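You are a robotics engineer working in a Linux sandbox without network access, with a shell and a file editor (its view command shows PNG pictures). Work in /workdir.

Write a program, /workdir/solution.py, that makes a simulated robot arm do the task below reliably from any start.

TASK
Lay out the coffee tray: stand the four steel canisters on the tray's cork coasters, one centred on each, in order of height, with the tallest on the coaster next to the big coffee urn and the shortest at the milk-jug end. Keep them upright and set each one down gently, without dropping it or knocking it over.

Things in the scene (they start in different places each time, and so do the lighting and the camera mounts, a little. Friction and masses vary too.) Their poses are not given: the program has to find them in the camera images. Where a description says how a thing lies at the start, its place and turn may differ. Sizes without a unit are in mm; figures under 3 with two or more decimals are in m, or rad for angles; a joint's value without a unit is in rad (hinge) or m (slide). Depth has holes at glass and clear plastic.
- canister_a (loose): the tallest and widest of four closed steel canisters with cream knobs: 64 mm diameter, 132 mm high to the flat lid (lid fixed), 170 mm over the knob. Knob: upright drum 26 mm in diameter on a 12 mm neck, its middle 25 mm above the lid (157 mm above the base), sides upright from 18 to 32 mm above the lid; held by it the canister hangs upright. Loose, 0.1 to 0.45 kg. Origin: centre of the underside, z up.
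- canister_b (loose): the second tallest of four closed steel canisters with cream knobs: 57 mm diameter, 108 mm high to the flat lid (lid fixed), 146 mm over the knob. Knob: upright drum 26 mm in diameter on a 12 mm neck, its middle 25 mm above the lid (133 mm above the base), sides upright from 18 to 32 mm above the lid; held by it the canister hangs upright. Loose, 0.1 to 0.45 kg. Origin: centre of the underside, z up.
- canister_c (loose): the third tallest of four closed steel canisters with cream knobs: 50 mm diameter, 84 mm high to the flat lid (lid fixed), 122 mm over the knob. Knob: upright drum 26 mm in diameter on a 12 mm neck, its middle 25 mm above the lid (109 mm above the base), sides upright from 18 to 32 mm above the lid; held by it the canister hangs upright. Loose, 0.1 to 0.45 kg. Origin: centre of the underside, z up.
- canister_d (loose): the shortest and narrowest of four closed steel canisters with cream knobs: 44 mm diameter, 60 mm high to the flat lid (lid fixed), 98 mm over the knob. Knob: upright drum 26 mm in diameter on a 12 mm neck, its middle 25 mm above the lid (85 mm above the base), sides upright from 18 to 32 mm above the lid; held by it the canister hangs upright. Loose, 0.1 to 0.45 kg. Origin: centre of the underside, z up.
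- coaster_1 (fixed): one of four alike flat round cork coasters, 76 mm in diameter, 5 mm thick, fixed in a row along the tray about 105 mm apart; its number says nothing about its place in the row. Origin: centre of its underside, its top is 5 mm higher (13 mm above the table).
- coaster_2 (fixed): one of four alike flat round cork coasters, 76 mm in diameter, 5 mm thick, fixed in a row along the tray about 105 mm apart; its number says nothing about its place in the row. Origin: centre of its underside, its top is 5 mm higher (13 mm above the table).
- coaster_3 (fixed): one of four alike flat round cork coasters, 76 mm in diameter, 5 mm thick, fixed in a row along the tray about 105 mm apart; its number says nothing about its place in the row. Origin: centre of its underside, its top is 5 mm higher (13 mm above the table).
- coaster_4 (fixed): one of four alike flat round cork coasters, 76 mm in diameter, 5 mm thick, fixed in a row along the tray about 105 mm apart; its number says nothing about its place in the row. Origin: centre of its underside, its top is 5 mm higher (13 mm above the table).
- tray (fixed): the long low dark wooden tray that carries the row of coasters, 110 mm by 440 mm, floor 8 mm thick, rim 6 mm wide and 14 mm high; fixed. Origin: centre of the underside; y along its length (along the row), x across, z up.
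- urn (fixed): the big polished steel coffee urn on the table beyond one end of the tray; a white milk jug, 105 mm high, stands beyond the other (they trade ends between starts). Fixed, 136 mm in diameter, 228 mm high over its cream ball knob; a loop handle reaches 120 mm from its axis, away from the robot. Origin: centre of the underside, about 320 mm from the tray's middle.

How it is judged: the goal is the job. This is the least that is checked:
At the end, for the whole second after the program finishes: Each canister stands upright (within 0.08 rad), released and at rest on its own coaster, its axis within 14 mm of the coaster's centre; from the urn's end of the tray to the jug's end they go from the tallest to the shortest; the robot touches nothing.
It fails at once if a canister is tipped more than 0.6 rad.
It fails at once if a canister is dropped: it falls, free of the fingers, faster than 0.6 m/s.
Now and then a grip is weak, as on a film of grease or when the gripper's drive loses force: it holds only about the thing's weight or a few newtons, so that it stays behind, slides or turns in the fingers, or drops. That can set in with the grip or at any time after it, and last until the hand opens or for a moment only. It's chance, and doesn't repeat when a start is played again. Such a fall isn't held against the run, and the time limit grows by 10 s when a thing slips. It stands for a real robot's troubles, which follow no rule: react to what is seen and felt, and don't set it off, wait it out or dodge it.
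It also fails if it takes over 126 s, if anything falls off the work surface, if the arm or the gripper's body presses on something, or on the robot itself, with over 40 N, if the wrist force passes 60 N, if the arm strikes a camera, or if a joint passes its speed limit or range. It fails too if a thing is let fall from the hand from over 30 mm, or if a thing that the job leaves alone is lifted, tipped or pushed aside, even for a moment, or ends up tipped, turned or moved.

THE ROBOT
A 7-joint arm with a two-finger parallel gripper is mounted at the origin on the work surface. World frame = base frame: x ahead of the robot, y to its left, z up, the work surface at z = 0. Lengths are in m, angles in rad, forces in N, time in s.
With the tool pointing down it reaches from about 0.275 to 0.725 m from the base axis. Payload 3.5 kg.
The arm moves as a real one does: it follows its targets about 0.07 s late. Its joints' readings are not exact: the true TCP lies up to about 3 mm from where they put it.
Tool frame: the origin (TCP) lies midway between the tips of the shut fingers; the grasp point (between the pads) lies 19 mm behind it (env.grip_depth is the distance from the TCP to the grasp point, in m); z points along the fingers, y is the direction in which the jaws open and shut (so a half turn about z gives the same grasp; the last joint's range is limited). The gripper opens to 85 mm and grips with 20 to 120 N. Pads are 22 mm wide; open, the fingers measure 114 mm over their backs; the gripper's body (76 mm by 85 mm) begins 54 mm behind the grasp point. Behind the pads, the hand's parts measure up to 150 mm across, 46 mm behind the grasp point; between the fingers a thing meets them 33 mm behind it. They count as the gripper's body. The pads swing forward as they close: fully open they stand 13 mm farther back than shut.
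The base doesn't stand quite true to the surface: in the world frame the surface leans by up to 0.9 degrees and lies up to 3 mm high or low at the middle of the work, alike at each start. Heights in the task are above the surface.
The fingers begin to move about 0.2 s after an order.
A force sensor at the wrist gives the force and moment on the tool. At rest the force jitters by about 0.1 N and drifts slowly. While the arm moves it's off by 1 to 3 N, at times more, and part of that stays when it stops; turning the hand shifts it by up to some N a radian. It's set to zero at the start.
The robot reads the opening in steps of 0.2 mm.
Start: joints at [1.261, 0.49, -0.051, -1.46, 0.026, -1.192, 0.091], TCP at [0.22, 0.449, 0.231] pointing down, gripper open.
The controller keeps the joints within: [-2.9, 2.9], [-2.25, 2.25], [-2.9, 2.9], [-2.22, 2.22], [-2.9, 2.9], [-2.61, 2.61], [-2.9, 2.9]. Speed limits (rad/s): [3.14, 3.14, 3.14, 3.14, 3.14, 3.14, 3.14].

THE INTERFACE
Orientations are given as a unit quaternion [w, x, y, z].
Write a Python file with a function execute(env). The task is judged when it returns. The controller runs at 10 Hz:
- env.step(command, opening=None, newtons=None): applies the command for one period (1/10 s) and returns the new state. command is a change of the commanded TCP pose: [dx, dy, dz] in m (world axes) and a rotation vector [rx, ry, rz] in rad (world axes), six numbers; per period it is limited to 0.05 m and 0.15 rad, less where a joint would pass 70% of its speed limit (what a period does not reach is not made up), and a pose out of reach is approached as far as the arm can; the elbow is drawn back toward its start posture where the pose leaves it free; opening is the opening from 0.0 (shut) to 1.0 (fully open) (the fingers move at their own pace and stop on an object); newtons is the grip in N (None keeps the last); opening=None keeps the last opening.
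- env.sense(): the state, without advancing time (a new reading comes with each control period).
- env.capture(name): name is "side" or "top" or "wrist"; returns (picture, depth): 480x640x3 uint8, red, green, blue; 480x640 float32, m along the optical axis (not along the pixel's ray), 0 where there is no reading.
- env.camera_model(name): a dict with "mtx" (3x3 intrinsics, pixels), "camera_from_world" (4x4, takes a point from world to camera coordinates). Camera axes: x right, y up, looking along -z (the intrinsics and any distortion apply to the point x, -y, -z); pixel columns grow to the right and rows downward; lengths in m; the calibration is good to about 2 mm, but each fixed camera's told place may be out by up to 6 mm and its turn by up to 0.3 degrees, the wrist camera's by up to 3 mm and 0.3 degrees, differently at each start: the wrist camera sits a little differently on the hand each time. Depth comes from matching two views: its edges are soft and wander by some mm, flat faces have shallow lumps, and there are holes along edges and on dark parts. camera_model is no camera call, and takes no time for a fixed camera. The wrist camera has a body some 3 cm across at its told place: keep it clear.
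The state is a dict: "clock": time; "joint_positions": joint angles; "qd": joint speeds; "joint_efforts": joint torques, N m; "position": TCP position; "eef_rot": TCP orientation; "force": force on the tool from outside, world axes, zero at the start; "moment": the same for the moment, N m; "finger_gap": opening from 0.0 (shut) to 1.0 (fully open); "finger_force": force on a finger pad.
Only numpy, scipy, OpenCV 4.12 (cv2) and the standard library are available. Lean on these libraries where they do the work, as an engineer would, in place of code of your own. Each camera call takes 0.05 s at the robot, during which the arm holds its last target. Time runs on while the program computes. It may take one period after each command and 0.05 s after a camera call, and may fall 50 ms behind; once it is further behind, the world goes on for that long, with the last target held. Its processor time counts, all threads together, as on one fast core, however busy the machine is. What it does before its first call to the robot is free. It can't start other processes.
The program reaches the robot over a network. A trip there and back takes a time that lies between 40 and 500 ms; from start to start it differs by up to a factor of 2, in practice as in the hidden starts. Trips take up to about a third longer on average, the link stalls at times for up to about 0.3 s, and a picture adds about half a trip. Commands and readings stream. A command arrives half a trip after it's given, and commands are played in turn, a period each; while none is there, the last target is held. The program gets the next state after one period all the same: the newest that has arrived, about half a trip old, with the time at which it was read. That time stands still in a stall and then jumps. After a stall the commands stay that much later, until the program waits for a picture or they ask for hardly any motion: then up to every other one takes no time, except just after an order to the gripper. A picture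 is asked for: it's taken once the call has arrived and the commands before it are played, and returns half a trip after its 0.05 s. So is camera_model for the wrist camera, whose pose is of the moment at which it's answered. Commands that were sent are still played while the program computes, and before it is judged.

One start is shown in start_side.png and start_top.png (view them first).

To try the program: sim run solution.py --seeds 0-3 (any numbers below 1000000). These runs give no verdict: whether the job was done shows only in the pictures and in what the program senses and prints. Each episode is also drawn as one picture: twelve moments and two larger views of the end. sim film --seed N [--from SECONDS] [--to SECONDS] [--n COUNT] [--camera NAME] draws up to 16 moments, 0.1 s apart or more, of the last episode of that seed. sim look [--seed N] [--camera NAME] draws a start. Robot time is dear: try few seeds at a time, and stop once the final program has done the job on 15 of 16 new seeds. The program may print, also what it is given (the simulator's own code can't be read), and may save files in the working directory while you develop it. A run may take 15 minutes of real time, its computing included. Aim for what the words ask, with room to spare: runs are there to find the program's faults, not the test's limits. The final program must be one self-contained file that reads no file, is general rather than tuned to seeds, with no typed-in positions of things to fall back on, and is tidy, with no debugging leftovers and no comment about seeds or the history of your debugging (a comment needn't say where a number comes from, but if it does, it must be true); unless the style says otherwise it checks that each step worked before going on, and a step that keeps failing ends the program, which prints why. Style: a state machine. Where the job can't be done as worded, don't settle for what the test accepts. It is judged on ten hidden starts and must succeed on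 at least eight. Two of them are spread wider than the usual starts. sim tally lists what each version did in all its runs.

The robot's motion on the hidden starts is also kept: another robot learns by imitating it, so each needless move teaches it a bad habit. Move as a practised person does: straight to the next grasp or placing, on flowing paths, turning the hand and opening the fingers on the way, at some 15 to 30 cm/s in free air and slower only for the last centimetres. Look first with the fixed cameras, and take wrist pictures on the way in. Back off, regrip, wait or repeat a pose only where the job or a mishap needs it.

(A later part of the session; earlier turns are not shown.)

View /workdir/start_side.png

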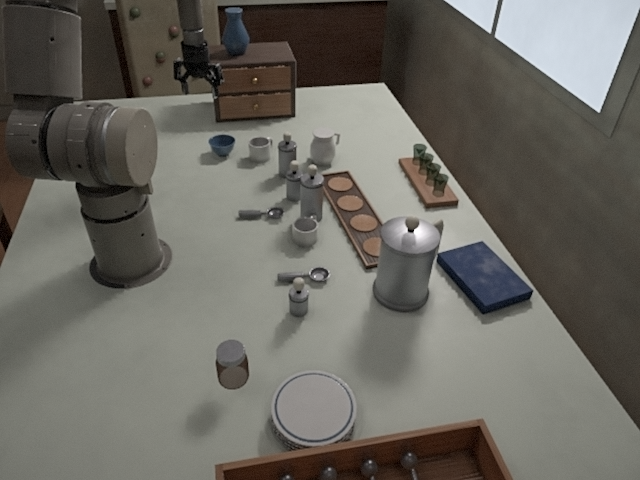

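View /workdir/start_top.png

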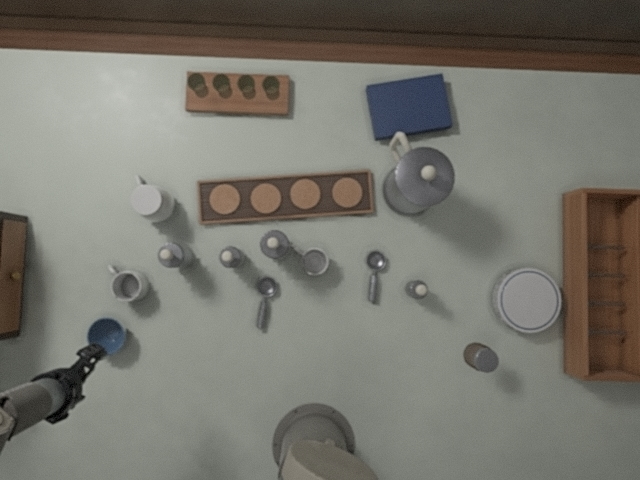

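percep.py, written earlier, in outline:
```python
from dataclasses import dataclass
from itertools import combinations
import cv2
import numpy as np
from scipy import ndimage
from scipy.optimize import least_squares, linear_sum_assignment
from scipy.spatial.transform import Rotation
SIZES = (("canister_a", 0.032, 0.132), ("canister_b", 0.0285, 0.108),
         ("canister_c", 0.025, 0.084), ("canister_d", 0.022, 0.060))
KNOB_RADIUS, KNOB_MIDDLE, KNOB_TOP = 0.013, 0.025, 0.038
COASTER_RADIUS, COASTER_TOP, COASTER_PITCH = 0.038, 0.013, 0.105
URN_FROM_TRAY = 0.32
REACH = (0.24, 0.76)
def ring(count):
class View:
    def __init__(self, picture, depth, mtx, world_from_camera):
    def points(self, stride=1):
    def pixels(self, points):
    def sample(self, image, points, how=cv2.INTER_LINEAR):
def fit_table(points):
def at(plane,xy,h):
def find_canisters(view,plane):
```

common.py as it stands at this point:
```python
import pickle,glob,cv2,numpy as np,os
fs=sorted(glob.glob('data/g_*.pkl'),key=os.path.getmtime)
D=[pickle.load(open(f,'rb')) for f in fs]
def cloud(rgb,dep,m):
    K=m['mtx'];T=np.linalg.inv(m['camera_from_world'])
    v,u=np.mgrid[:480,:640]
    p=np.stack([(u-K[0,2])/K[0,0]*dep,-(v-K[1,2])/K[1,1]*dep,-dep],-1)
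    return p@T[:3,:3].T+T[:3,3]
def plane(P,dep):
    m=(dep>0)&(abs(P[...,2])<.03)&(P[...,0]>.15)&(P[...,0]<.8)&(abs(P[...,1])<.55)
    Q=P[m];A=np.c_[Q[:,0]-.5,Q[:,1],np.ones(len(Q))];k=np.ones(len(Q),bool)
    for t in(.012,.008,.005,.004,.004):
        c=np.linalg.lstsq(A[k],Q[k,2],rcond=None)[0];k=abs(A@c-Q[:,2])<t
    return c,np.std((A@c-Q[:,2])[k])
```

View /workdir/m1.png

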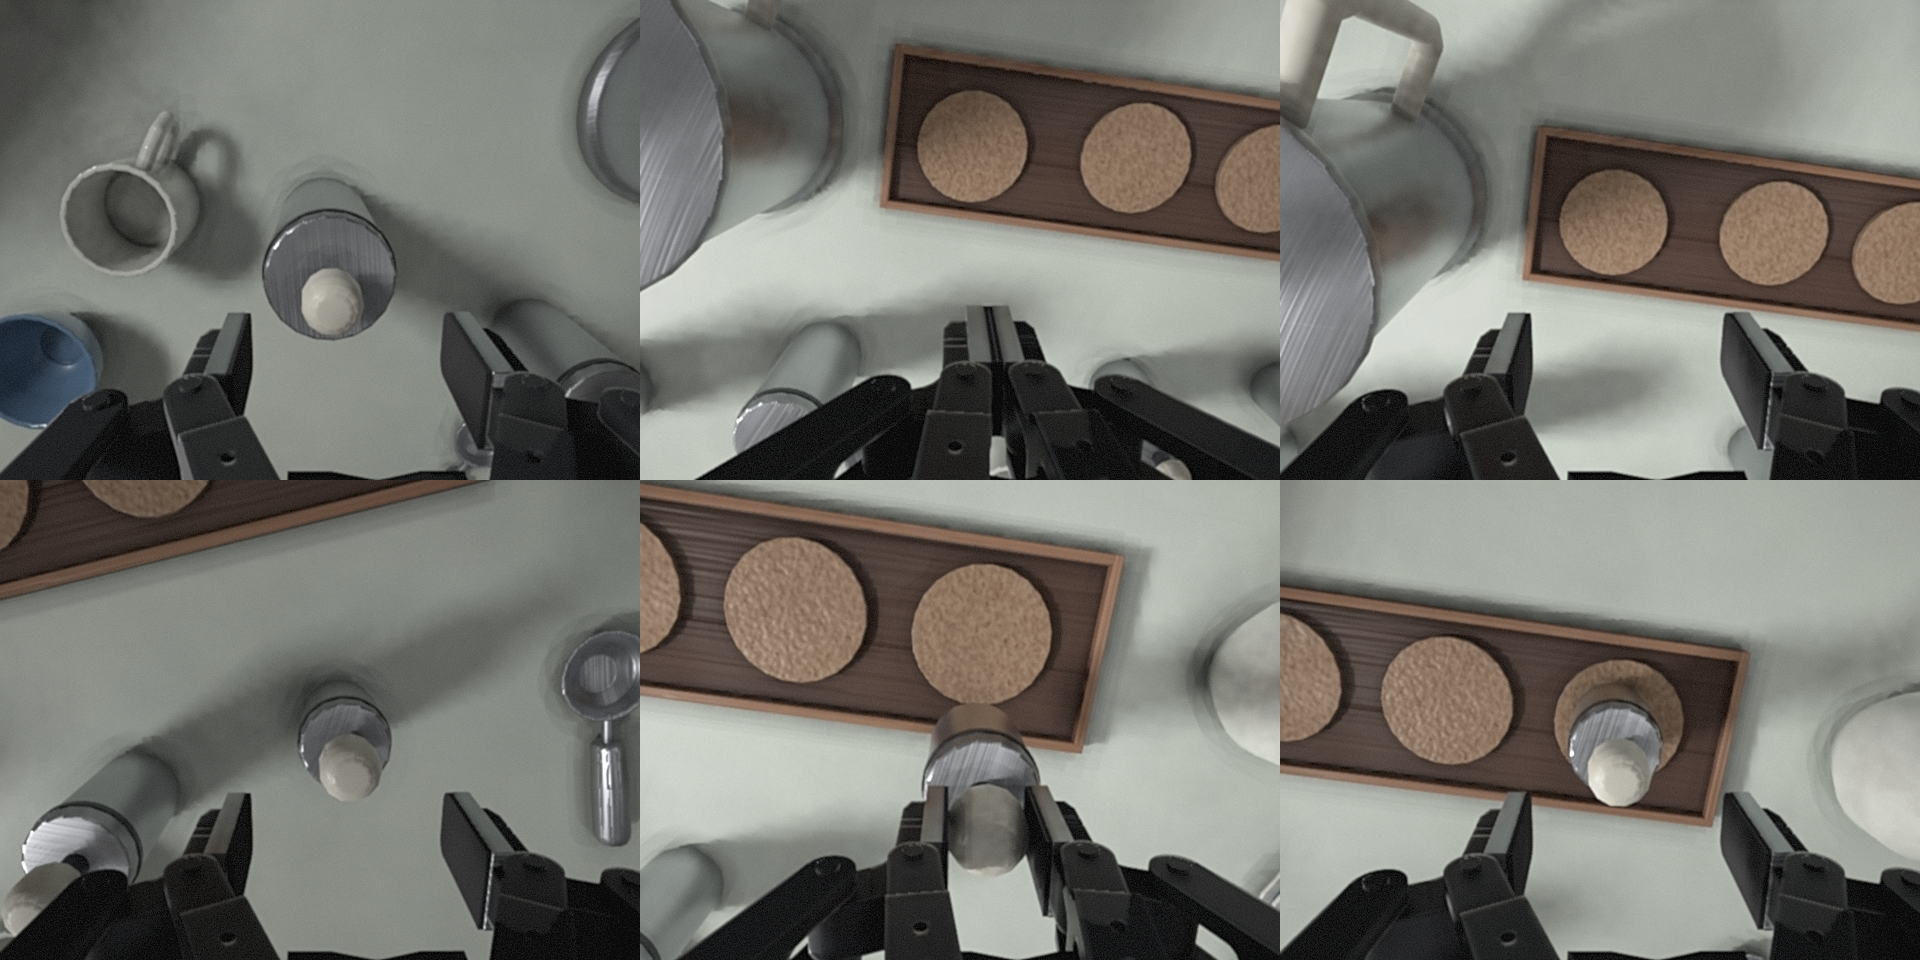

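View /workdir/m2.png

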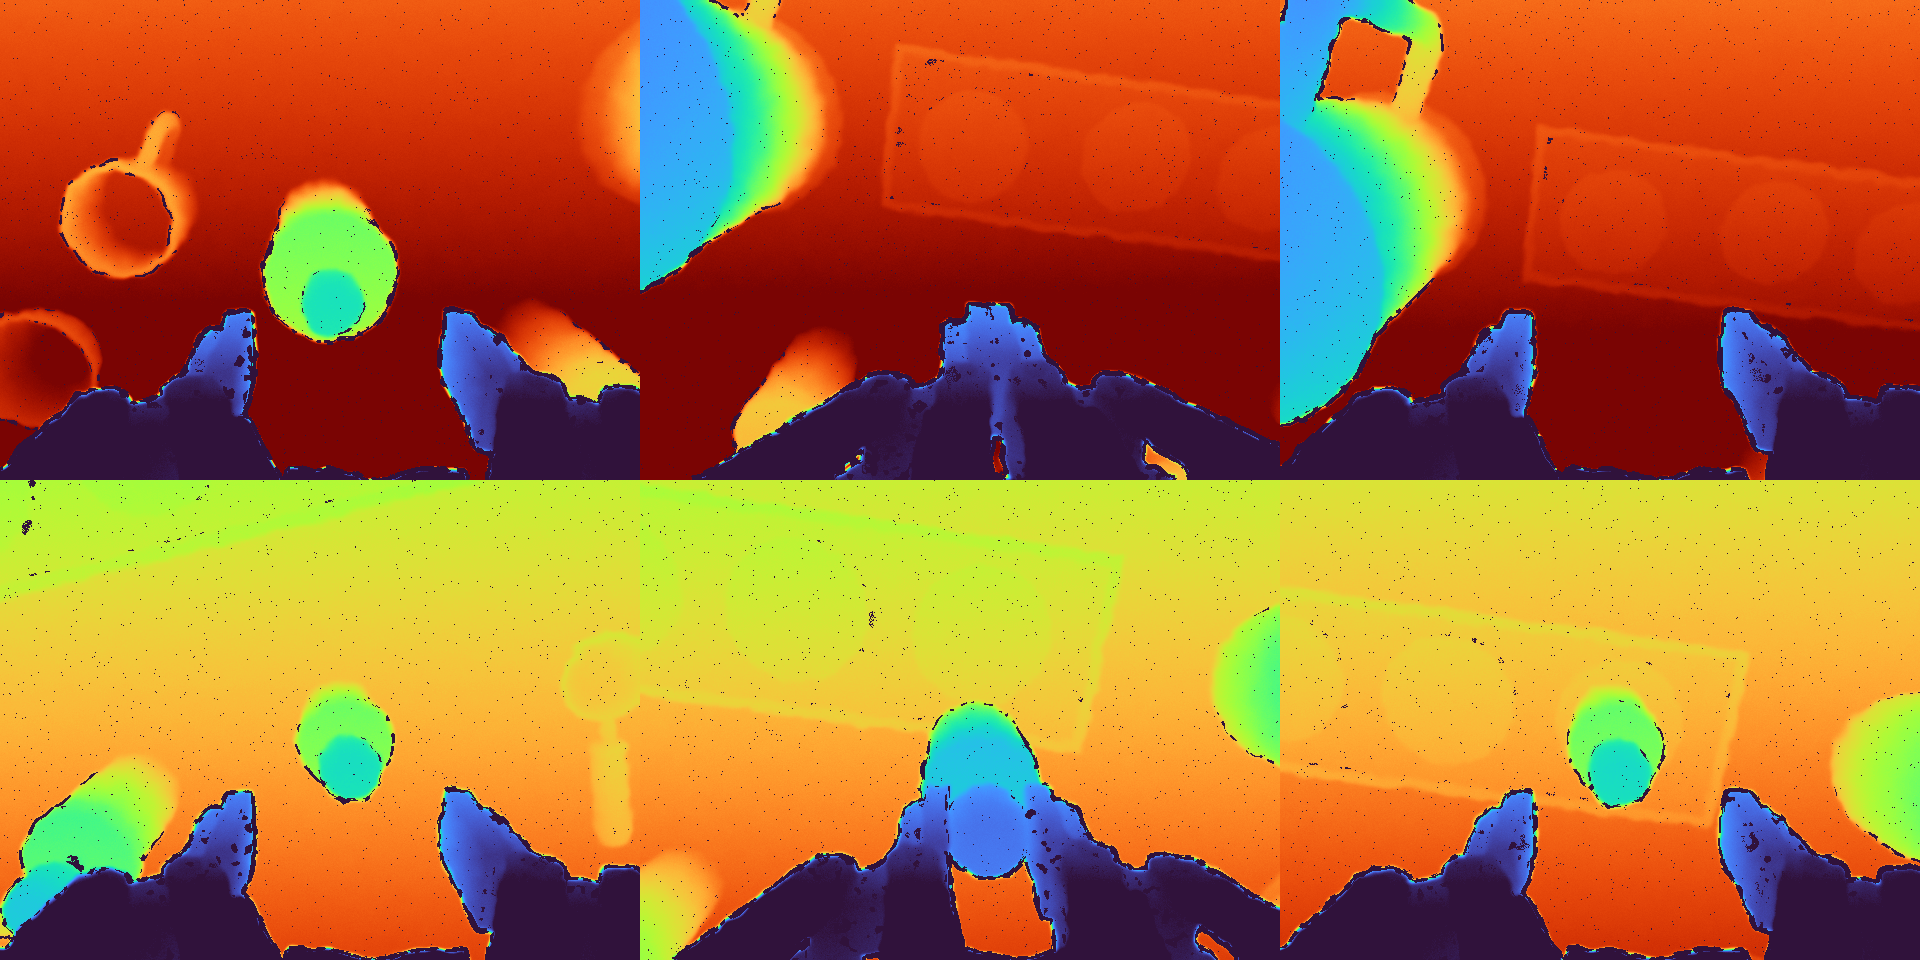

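```bash
cd /workdir; sim film --seed 0 --from 6.6 --to 8.1 --n 12 --camera wrist; cat > t3.py <<'E'
import pickle,numpy as np,cv2
from percep import *
np.set_printoptions(precision=1,suppress=True,linewidth=200)
log,pics,pl,cans,co=pickle.load(open('data/proto.pkl','rb'))
for tag,p,q,s in log[:40]: print(tag,'%.2f'%s['clock'],p*1e3,(s['position']-p)*1e3,(Rotation.from_quat(s['eef_rot'],scalar_first=True)*Rotation.from_quat(q).inv()).as_rotvec()*1e3)
ims=[]
for tag,r,m,s0,s1,s2,p in pics:
    if tag in('look2','held'):
        T=np.eye(4);T[:3,:3]=Rotation.from_quat(s2['eef_rot'],scalar_first=True).as_matrix();T[:3,3]=s2['position']
        v=View(*r,m['mtx'],np.linalg.inv(m['camera_from_world']@T));P=v.points();q=P[(abs(P[...,:2])<.05).all(-1)]
        c=np.full((500,500,3),255,'u1');q=q[q[:,2]<.08]
        im=r[0][...,::-1].copy();ims.append(im)
        if tag=='look2':
            k=q[(q[:,2]>.015)&(q[:,2]<.04)];print(k.mean(0)*1e3,np.percentile(k[:,2],[5,50])*1e3)
cv2.imwrite('m1.png',np.vstack([np.hstack(ims[:2]),np.hstack(ims[2:])]))
E
python3 t3.py; ls pics
```

View /workdir/m1.png

View /workdir/pics/film_13_0.png

```text
picture: /workdir/pics/part_0_0.png
start 0.19 [217.2 446.  225.3] [-0.1 -0.  -0.1] [-0.2  0.2  0.1]
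start 0.30 [217.2 446.  225.3] [-0.1 -0.  -0.1] [-0.1  0.1  0.1]
start 0.39 [217.2 446.  225.3] [-0.1 -0.  -0.1] [-0.1  0.1  0.1]
up 0.65 [217.2 446.  226.3] [-0.1 -0.  -1. ] [-0.2  0.1  0.1]
up 0.76 [217.2 446.  229. ] [-0.1  0.  -3. ] [-0.1  0.3  0.1]
up 0.85 [217.2 446.  233. ] [ 0.3  1.3 -2.5] [ 4.3 -1.2  0.3]
up 0.96 [217.2 446.  237.7] [ 1.4  2.4 -0.6] [ 9.2 -4.1 -0.3]
up 1.06 [217.2 446.  242.4] [2.3 2.4 0.5] [10.9 -5.6 -1.7]
up 1.15 [217.2 446.  246.4] [2.4 2.7 1.2] [11.9 -6.  -1.7]
up 1.26 [217.2 446.  249.1] [2.4 3.  3.2] [12.7 -6.1 -1.3]
up 1.36 [217.2 446.  250. ] [2.5 3.1 5. ] [13.  -6.3 -1.3]
reach 1.46 [218.1 445.8 250. ] [1.5 3.4 5.9] [12.9 -6.2  0.4]
reach 1.56 [221.  444.9 250. ] [-0.5  3.9  6. ] [12.7 -6.2  3.7]
reach 1.66 [225.7 443.6 250. ] [-2.6  4.8  6.7] [13.9 -6.9  7.9]
reach 1.76 [232.1 441.7 250. ] [-4.4  5.8  7. ] [14.4 -7.8 12.6]
reach 1.85 [240.3 439.3 250. ] [-6.1  6.   6.6] [13.  -8.3 15.8]
reach 1.96 [249.9 436.4 250. ] [-7.   6.   6.2] [12.2 -7.7 16.5]
reach 2.06 [261.  433.2 250. ] [-8.4  6.4  6. ] [11.8 -7.7 18.6]
reach 2.16 [273.3 429.5 250. ] [-9.6  6.7  6. ] [11.6 -7.8 20.6]
reach 2.25 [286.6 425.6 250. ] [-11.7   7.3   5.9] [11.3 -8.  24.2]
reach 2.36 [300.7 421.5 250. ] [-11.5   7.2   5.9] [11.  -8.2 23.6]
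reach 2.46 [315.4 417.2 250. ] [-12.1   7.4   5.8] [10.8 -8.4 24.7]
reach 2.56 [330.5 412.7 250. ] [-12.3   7.3   5.8] [10.4 -8.9 24.9]
reach 2.66 [345.7 408.3 250. ] [-11.8   6.6   5.9] [ 9.6 -9.9 23.7]
reach 2.76 [360.8 403.8 250. ] [-11.6   6.3   5.9] [  9.2 -10.1  22.6]
reach 2.86 [375.5 399.5 250. ] [-11.7   6.4   5.7] [ 9.5 -9.3 22.5]
reach 2.95 [389.6 395.4 250. ] [-12.7   6.9   5.5] [10.  -8.4 23.8]
reach 3.05 [402.9 391.4 250. ] [-11.8   6.8   5.5] [ 9.4 -9.2 23. ]
reach 3.16 [415.2 387.8 250. ] [-9.8  6.5  5.6] [ 9.4 -9.6 19.9]
reach 3.26 [426.2 384.6 250. ] [-8.6  6.2  5.6] [  9.1 -10.   18.1]
reach 3.35 [435.9 381.7 250. ] [-8.1  6.1  5.7] [  9.  -10.2  17.4]
reach 3.46 [444.1 379.3 250. ] [-5.7  5.5  5.7] [  8.9 -10.4  13.2]
reach 3.56 [450.5 377.4 250. ] [-4.1  5.   5.7] [  8.8 -10.6  10.3]
reach 3.65 [455.2 376.1 250. ] [-2.8  4.7  5.7] [  8.8 -10.7   8.1]
reach 3.76 [458.1 375.2 250. ] [-0.5  4.   5.8] [  8.8 -10.8   4. ]
reach 3.86 [459.  374.9 250. ] [1.4 3.5 5.8] [  8.9 -10.8   0.7]
reach 3.96 [459.  374.9 248.7] [2.4 3.2 7.2] [  8.9 -10.9  -1.1]
reach 4.06 [459.  374.9 244.7] [ 2.7  3.7 10.4] [  9.5 -11.4  -0.9]
reach 4.16 [459.  374.9 238.7] [ 2.7  3.9 12.9] [ 10.4 -12.3  -0.7]
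reach 4.25 [459.  374.9 231. ] [ 2.5  3.5 15.1] [ 10.  -12.1  -0.9]
[-7.3 -2.1 33. ] [30.4 32.3]
[-1.1  5.8 32.7] [30. 32.]
film_13_0.png
part_0_0.png
```

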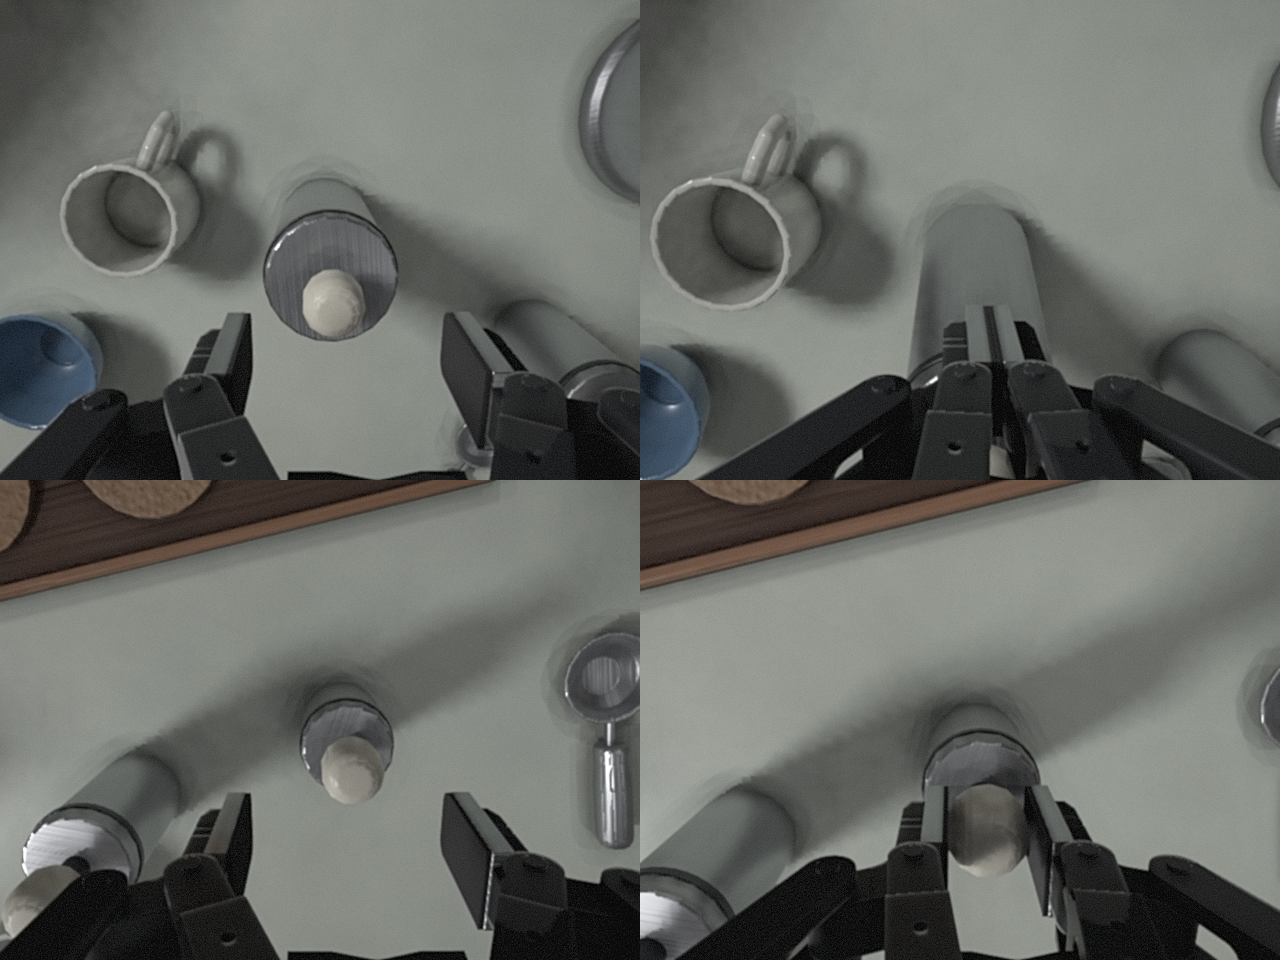

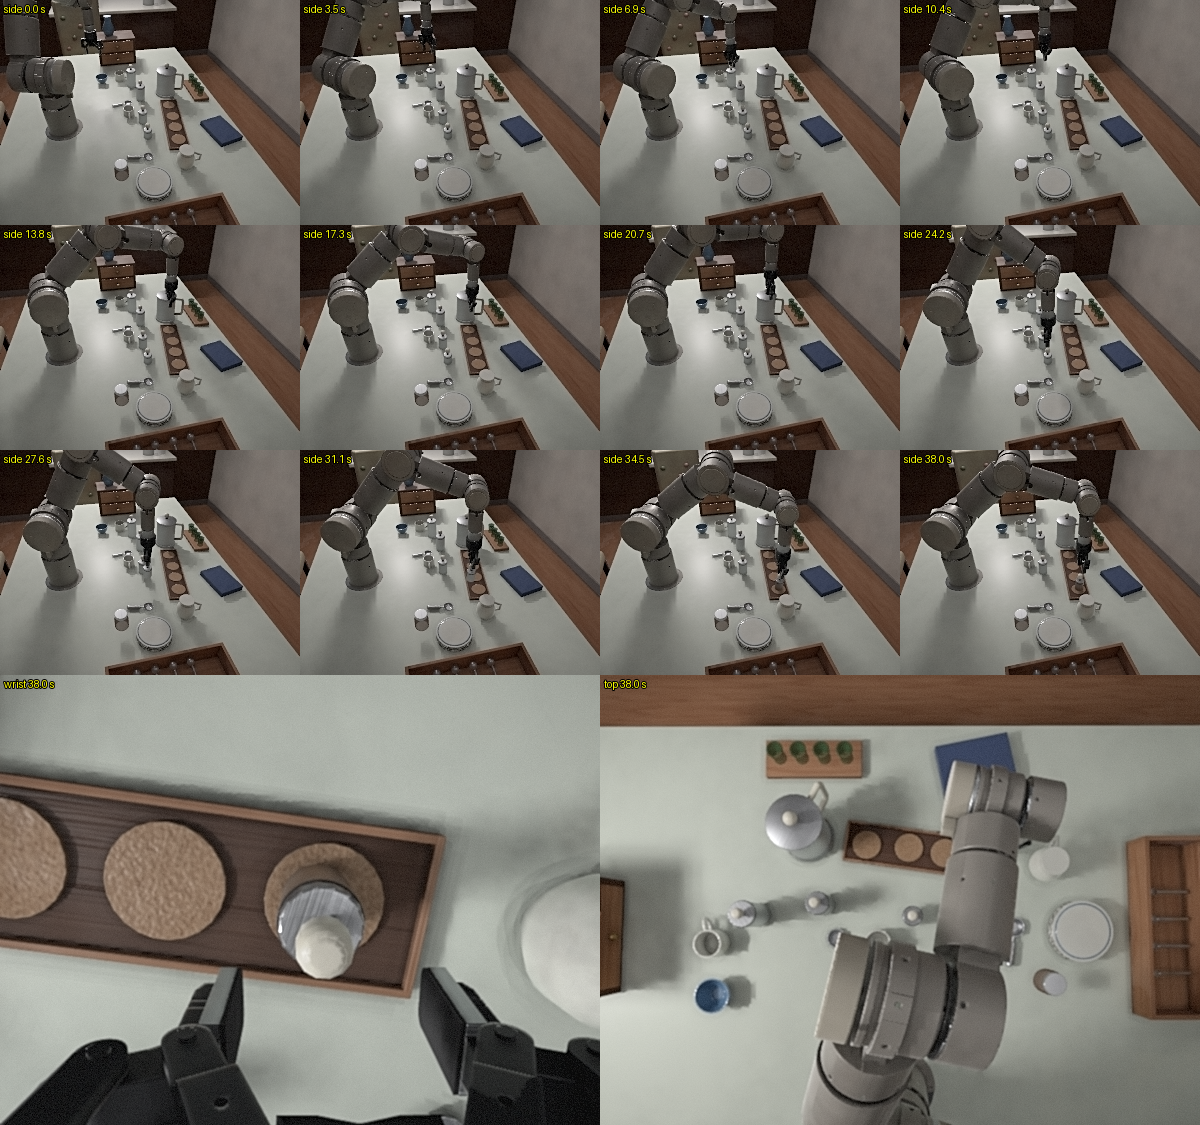

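```bash
cd /workdir; cat > t4.py <<'E'
import pickle,numpy as np,cv2
from percep import *
from common import D
np.set_printoptions(precision=1,suppress=True,linewidth=200)
log,pics,pl,cans,co=pickle.load(open('data/proto.pkl','rb'))
def TT(s):
    T=np.eye(4);T[:3,:3]=Rotation.from_quat(s['eef_rot'],scalar_first=True).as_matrix();T[:3,3]=s['position'];return T
ims=[]
for i,c0 in ((2,(-.0075,-.002)),(8,(-.001,.0058)),(11,(-.001,.0))):
    tag,r,m,s0,s1,s2,p=pics[i]
    v=View(*r,m['mtx'],np.linalg.inv(m['camera_from_world']@TT(s2)));P=v.points();q=P[(abs(P[...,:2])<.05).all(-1)]
    c=np.full((900,600,3),255,'u1');rho=np.hypot(*(q[:,:2]-c0).T);z=q[:,2]-(0.02 if i<11 else -.04)
    k=(z>0)&(z<.089)&(rho<.05);c[(z[k]*1e4).astype(int),(rho[k]*1e4).astype(int)]=0
    c[::100,::4]=(0,0,255);c[::4,::100]=(0,0,255);ims.append(c)
cv2.imwrite('m1.png',np.hstack(ims))
rows=[]
for d in D:
    r=d['wrist'];v=View(r[0],r[1],r[2]['mtx'],np.linalg.inv(r[2]['camera_from_world']@TT(d['s'])));P=v.points()
    q=P[(P[...,2]>-.04)&(P[...,2]<-.018)&(abs(P[...,0])<.025)]
    L,R=q[q[:,1]<0],q[q[:,1]>0]
    a,b=np.percentile(L[:,1],90),np.percentile(R[:,1],10)
    g=cv2.cvtColor(r[0],cv2.COLOR_RGB2GRAY)
    print(len(L),len(R),np.array([(a+b)/2,b-a,np.percentile(L[:,0],75),np.percentile(R[:,0],75),np.percentile(q[:,0],85)])*1e3)
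    rows.append(np.hstack([r[0][300:440,130:230],r[0][300:440,470:570]])[...,::-1])
cv2.imwrite('m2.png',cv2.resize(np.vstack([np.hstack(rows[i:i+4]) for i in(0,4,8)]),None,fx=2,fy=2))
E
python3 t4.py
```

View /workdir/m1.png

View /workdir/m2.png

```text
2541 4058 [ 0.5 85.3  9.6  9.1  9.9]
3207 3653 [-2.6 85.2 10.1  9.9 10.5]
2547 3810 [-0.5 84.5 11.9 11.4 12.1]
2798 3471 [ 0.1 84.8 13.8 13.1 13.8]
2897 3815 [-0.2 85.1  9.2  8.5  9.3]
2912 3867 [-0.6 84.3 12.2 12.  12.6]
2647 3782 [-1.4 84.8 11.3 11.1 11.7]
2829 3732 [-1.6 84.5 10.8 10.2 11.2]
2693 3783 [ 0.2 85.  11.4 10.9 11.6]
3174 3330 [ 0.6 85.2 10.9 10.5 11.2]
3017 3359 [ 0.2 84.9  8.7  8.7  9.1]
2938 3816 [-2.4 85.1  9.7  9.2 10. ]
```

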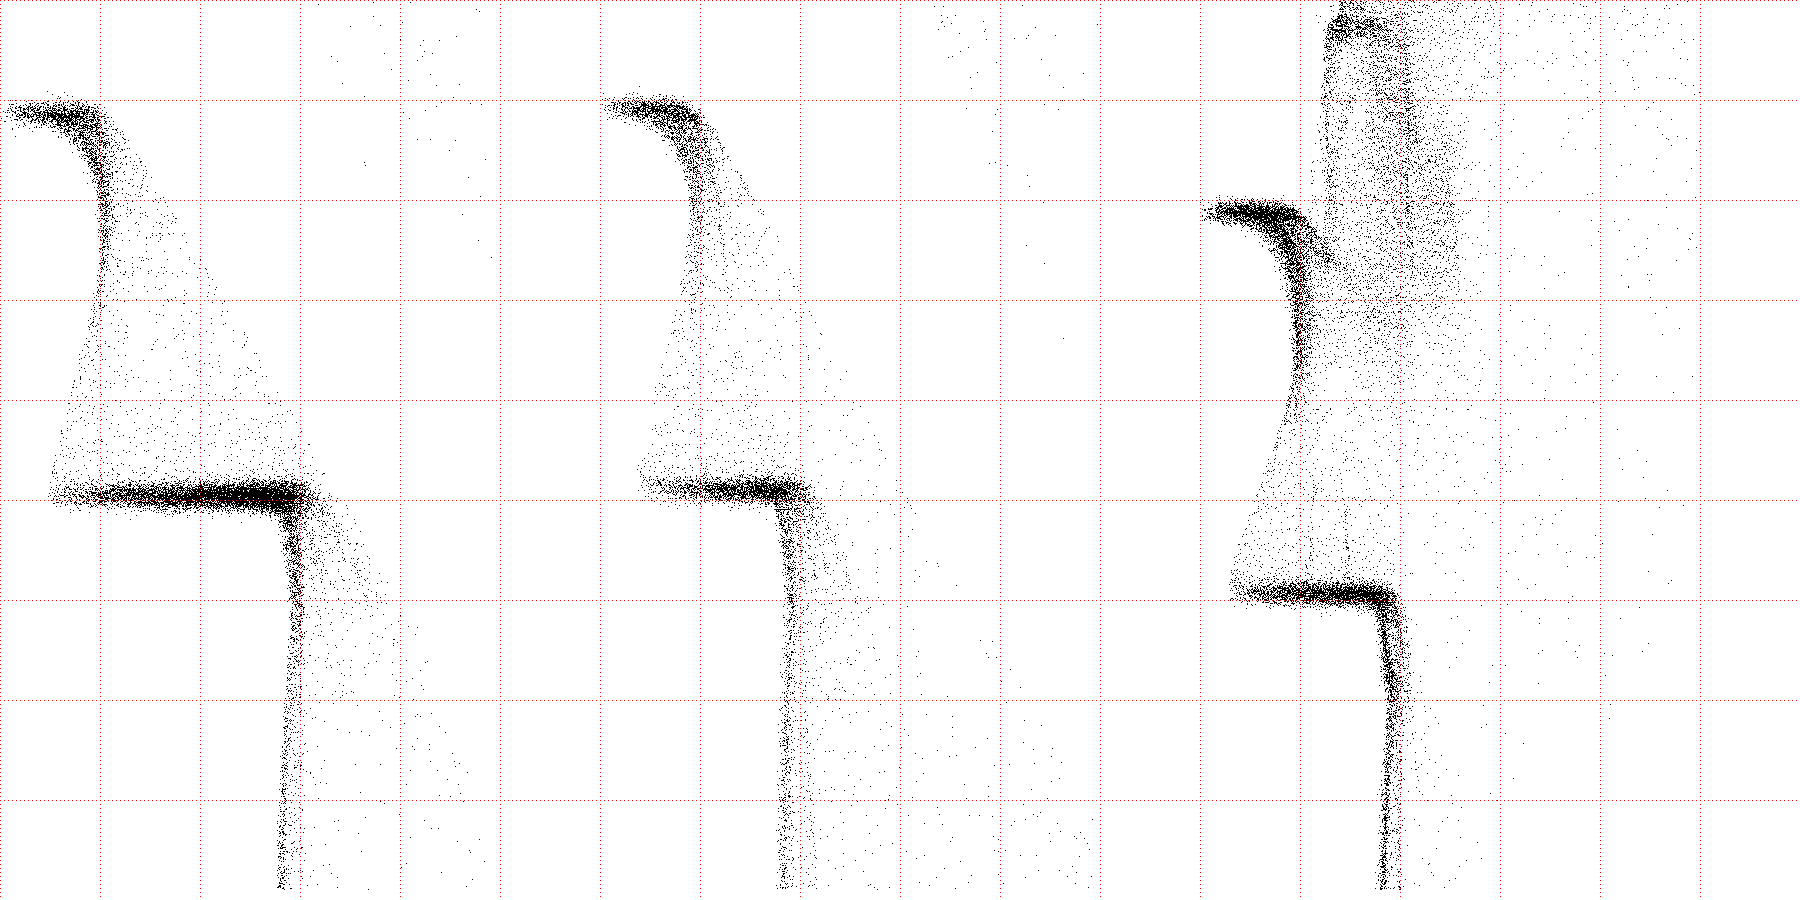

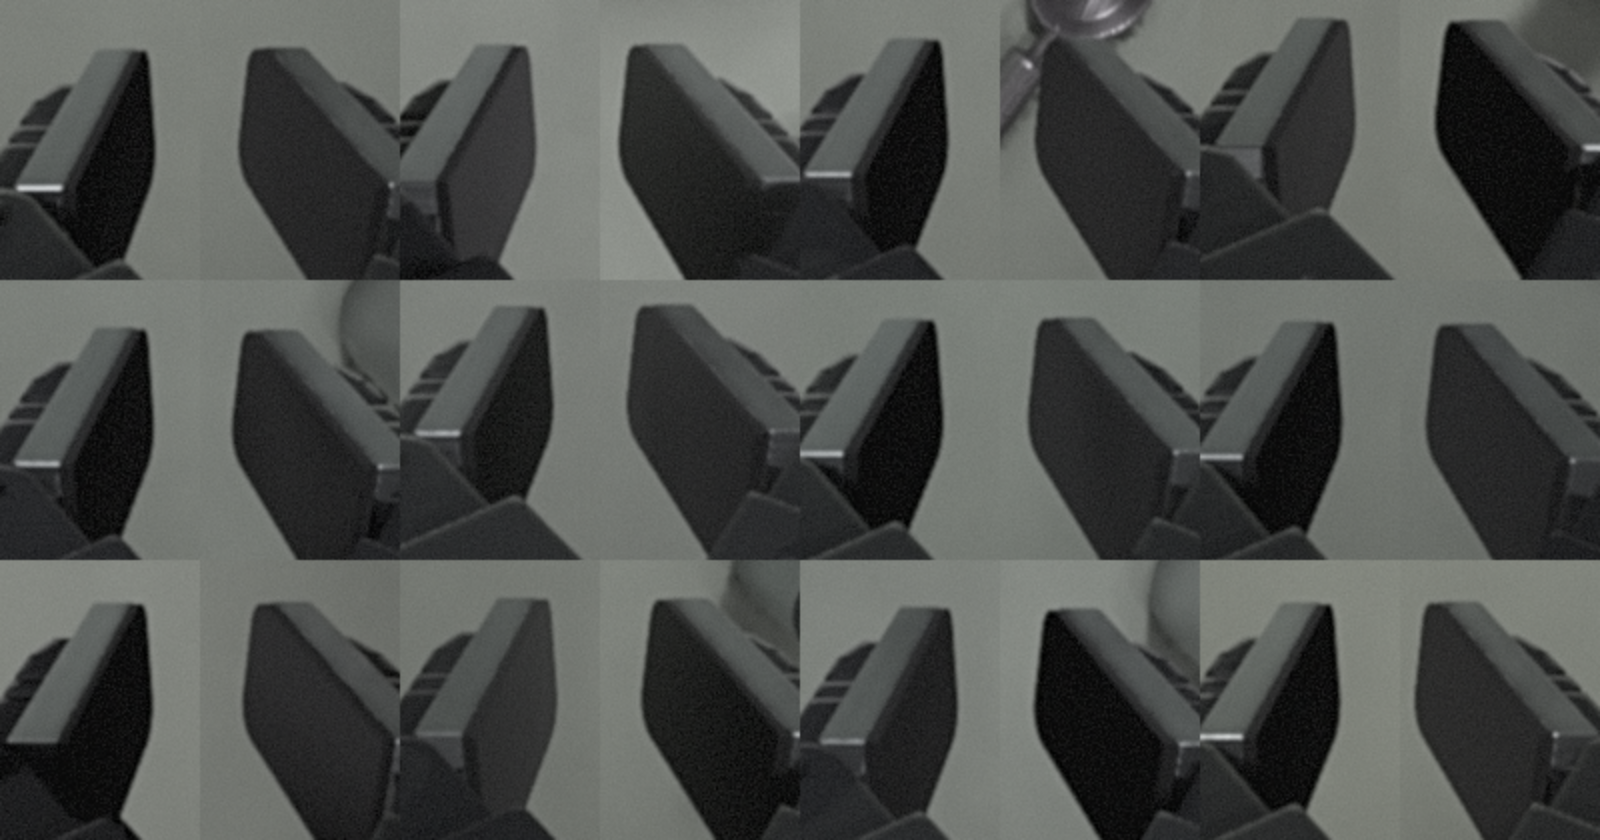

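```bash
cd /workdir; cat > t5.py <<'E'
from common import D
from percep import *
import pickle
rows=[]
for k in (0,2,3,5,9,11):
    d=D[k];r=[]
    for n in('top','side'):
        v=View(d[n][0],d[n][1],d[n][2]['mtx'],np.linalg.inv(d[n][2]['camera_from_world']))
        pl=fit_table(v.points(4));P=v.points().reshape(-1,3);P=P[np.isfinite(P[:,0])];h=P[:,2]-P[:,:2]@pl[:2]-pl[2]
        i=((.75-P[:,0])/.005).astype(int);j=((.55-P[:,1])/.005).astype(int);m=(i>=0)&(i<100)&(j>=0)&(j<220)
        G=np.zeros((100,220));np.maximum.at(G,(i[m],j[m]),h[m])
        r.append(cv2.resize(cv2.applyColorMap(np.clip(G/.08*255,0,255).astype('u1'),cv2.COLORMAP_TURBO),None,fx=4,fy=3,interpolation=0))
    rows.append(np.hstack(r))
bar=cv2.applyColorMap(np.tile(np.linspace(0,255,1760).astype('u1'),(20,1)),cv2.COLORMAP_TURBO);bar[:,::220]=255
cv2.imwrite('m1.png',np.vstack(rows+[bar]))
log,pics,pl,cans,co=pickle.load(open('data/proto.pkl','rb'))
for i,w in((2,np.s_[150:280,55:200]),(8,np.s_[140:370,555:640])):
    tag,r,m,*_=pics[i];v=View(*r,m['mtx'],np.linalg.inv(m['camera_from_world']));P=v.points()[w];print(np.nanpercentile(P[...,2]-P[...,:2]@pl[:2]-pl[2],[10,90,99,100]))
E
python3 t5.py
```

View /workdir/m1.png

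```text
[-0.00396628  0.05139502  0.0553784   0.05700596]
[-0.00409613  0.01376684  0.01656856  0.01806703]
```

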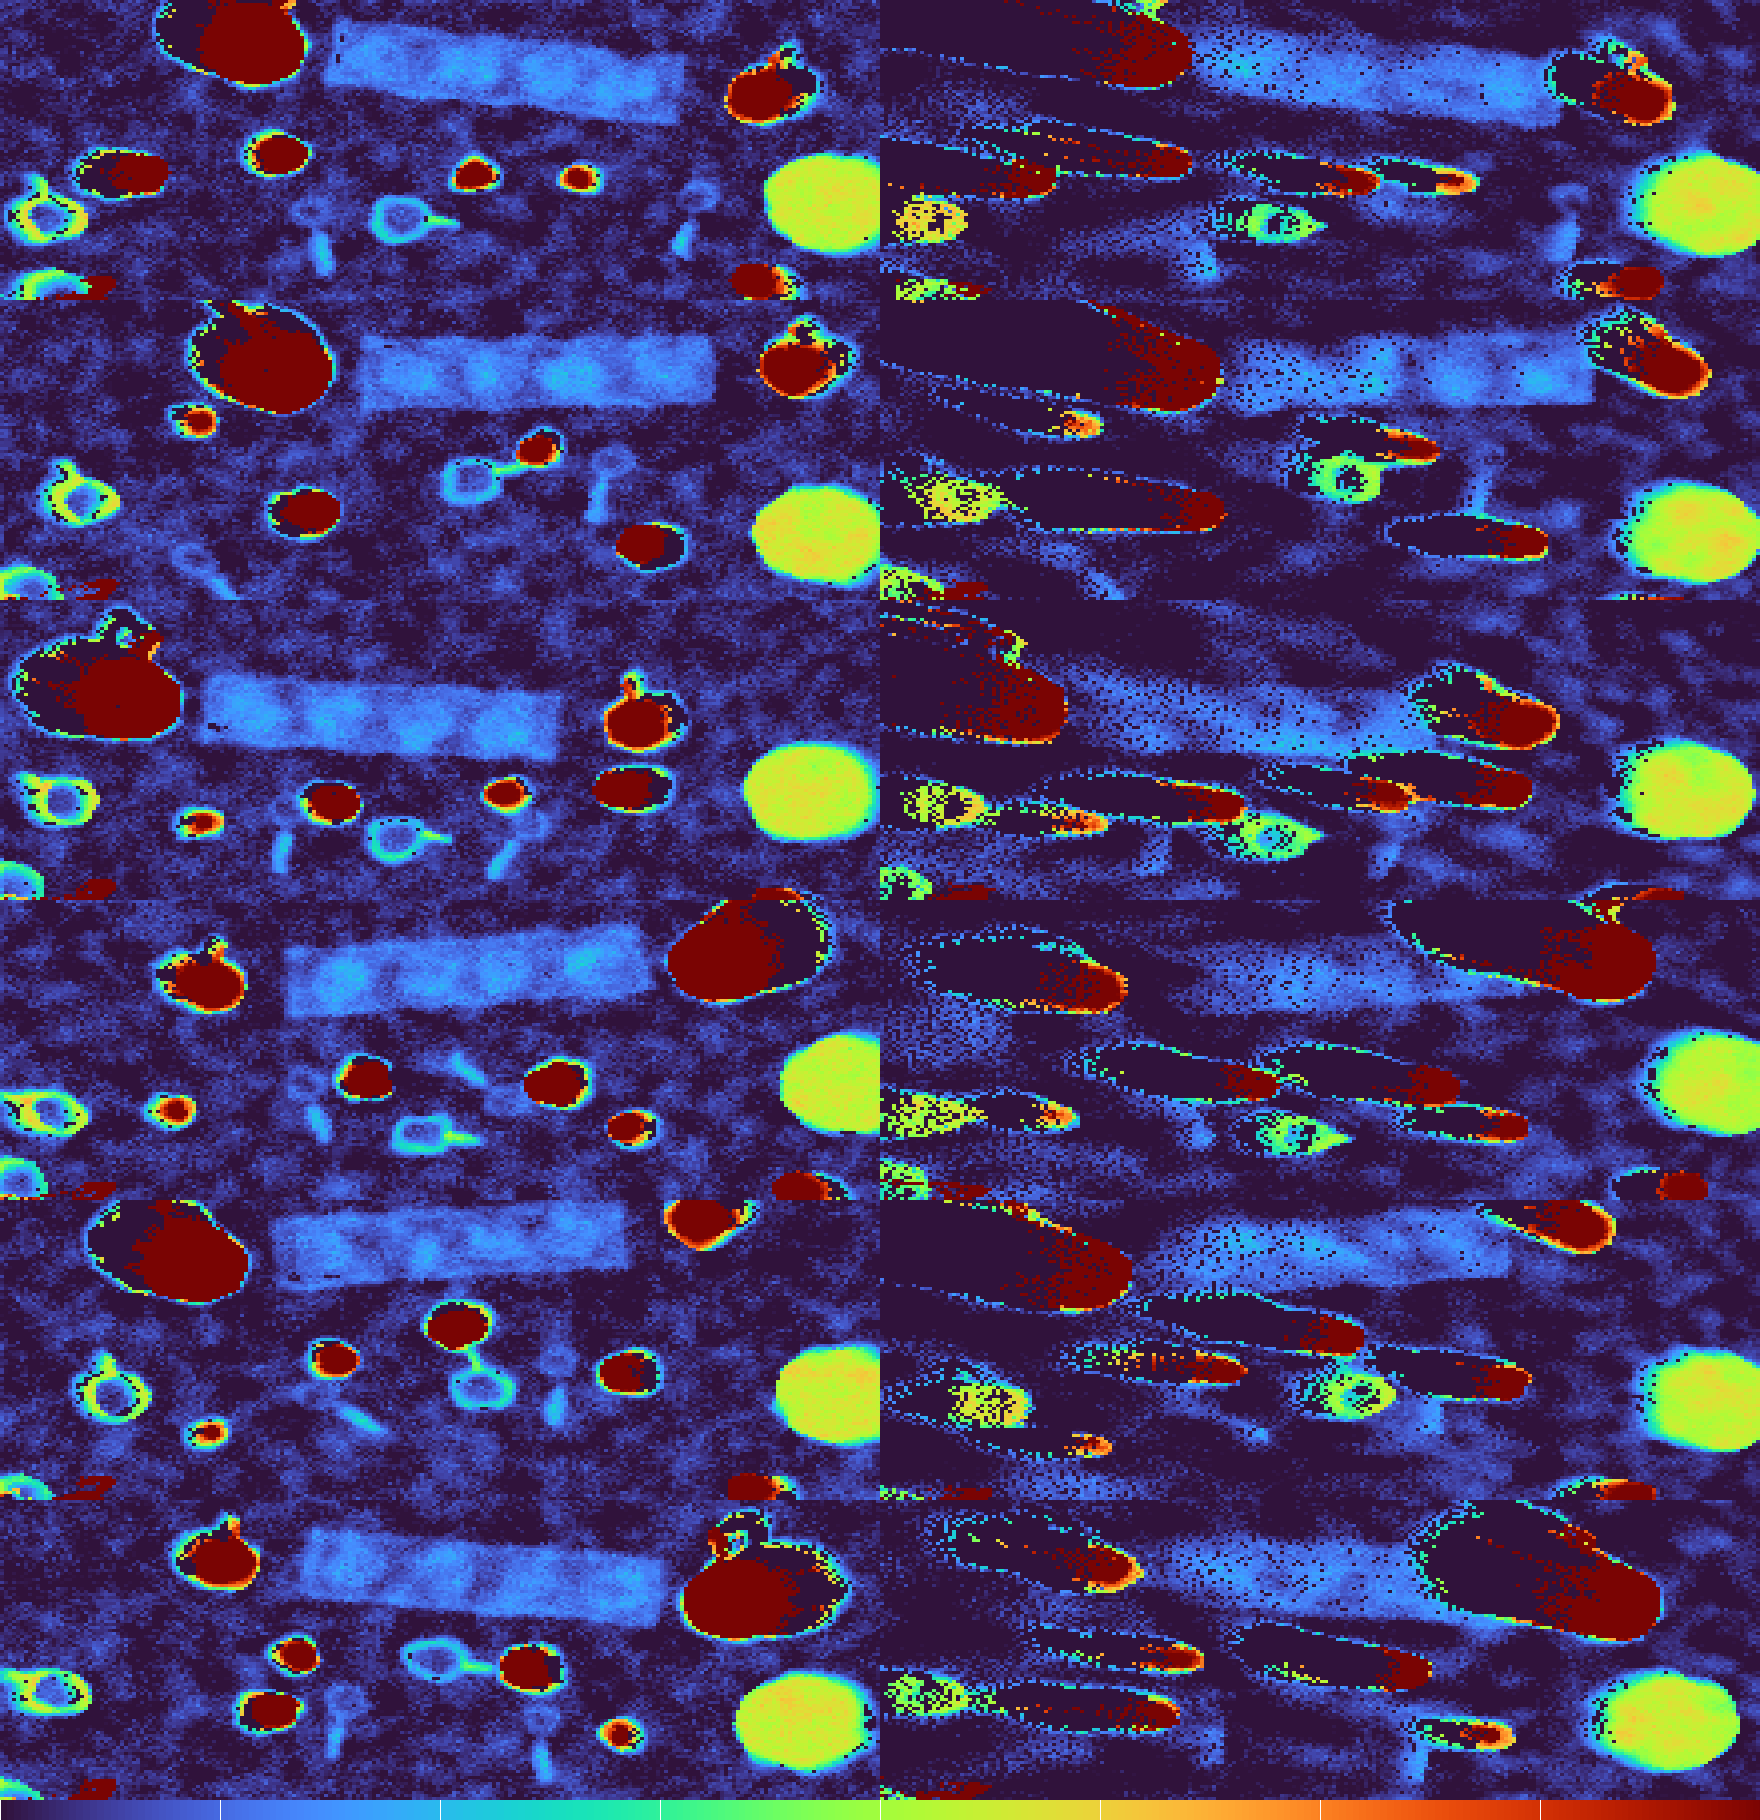

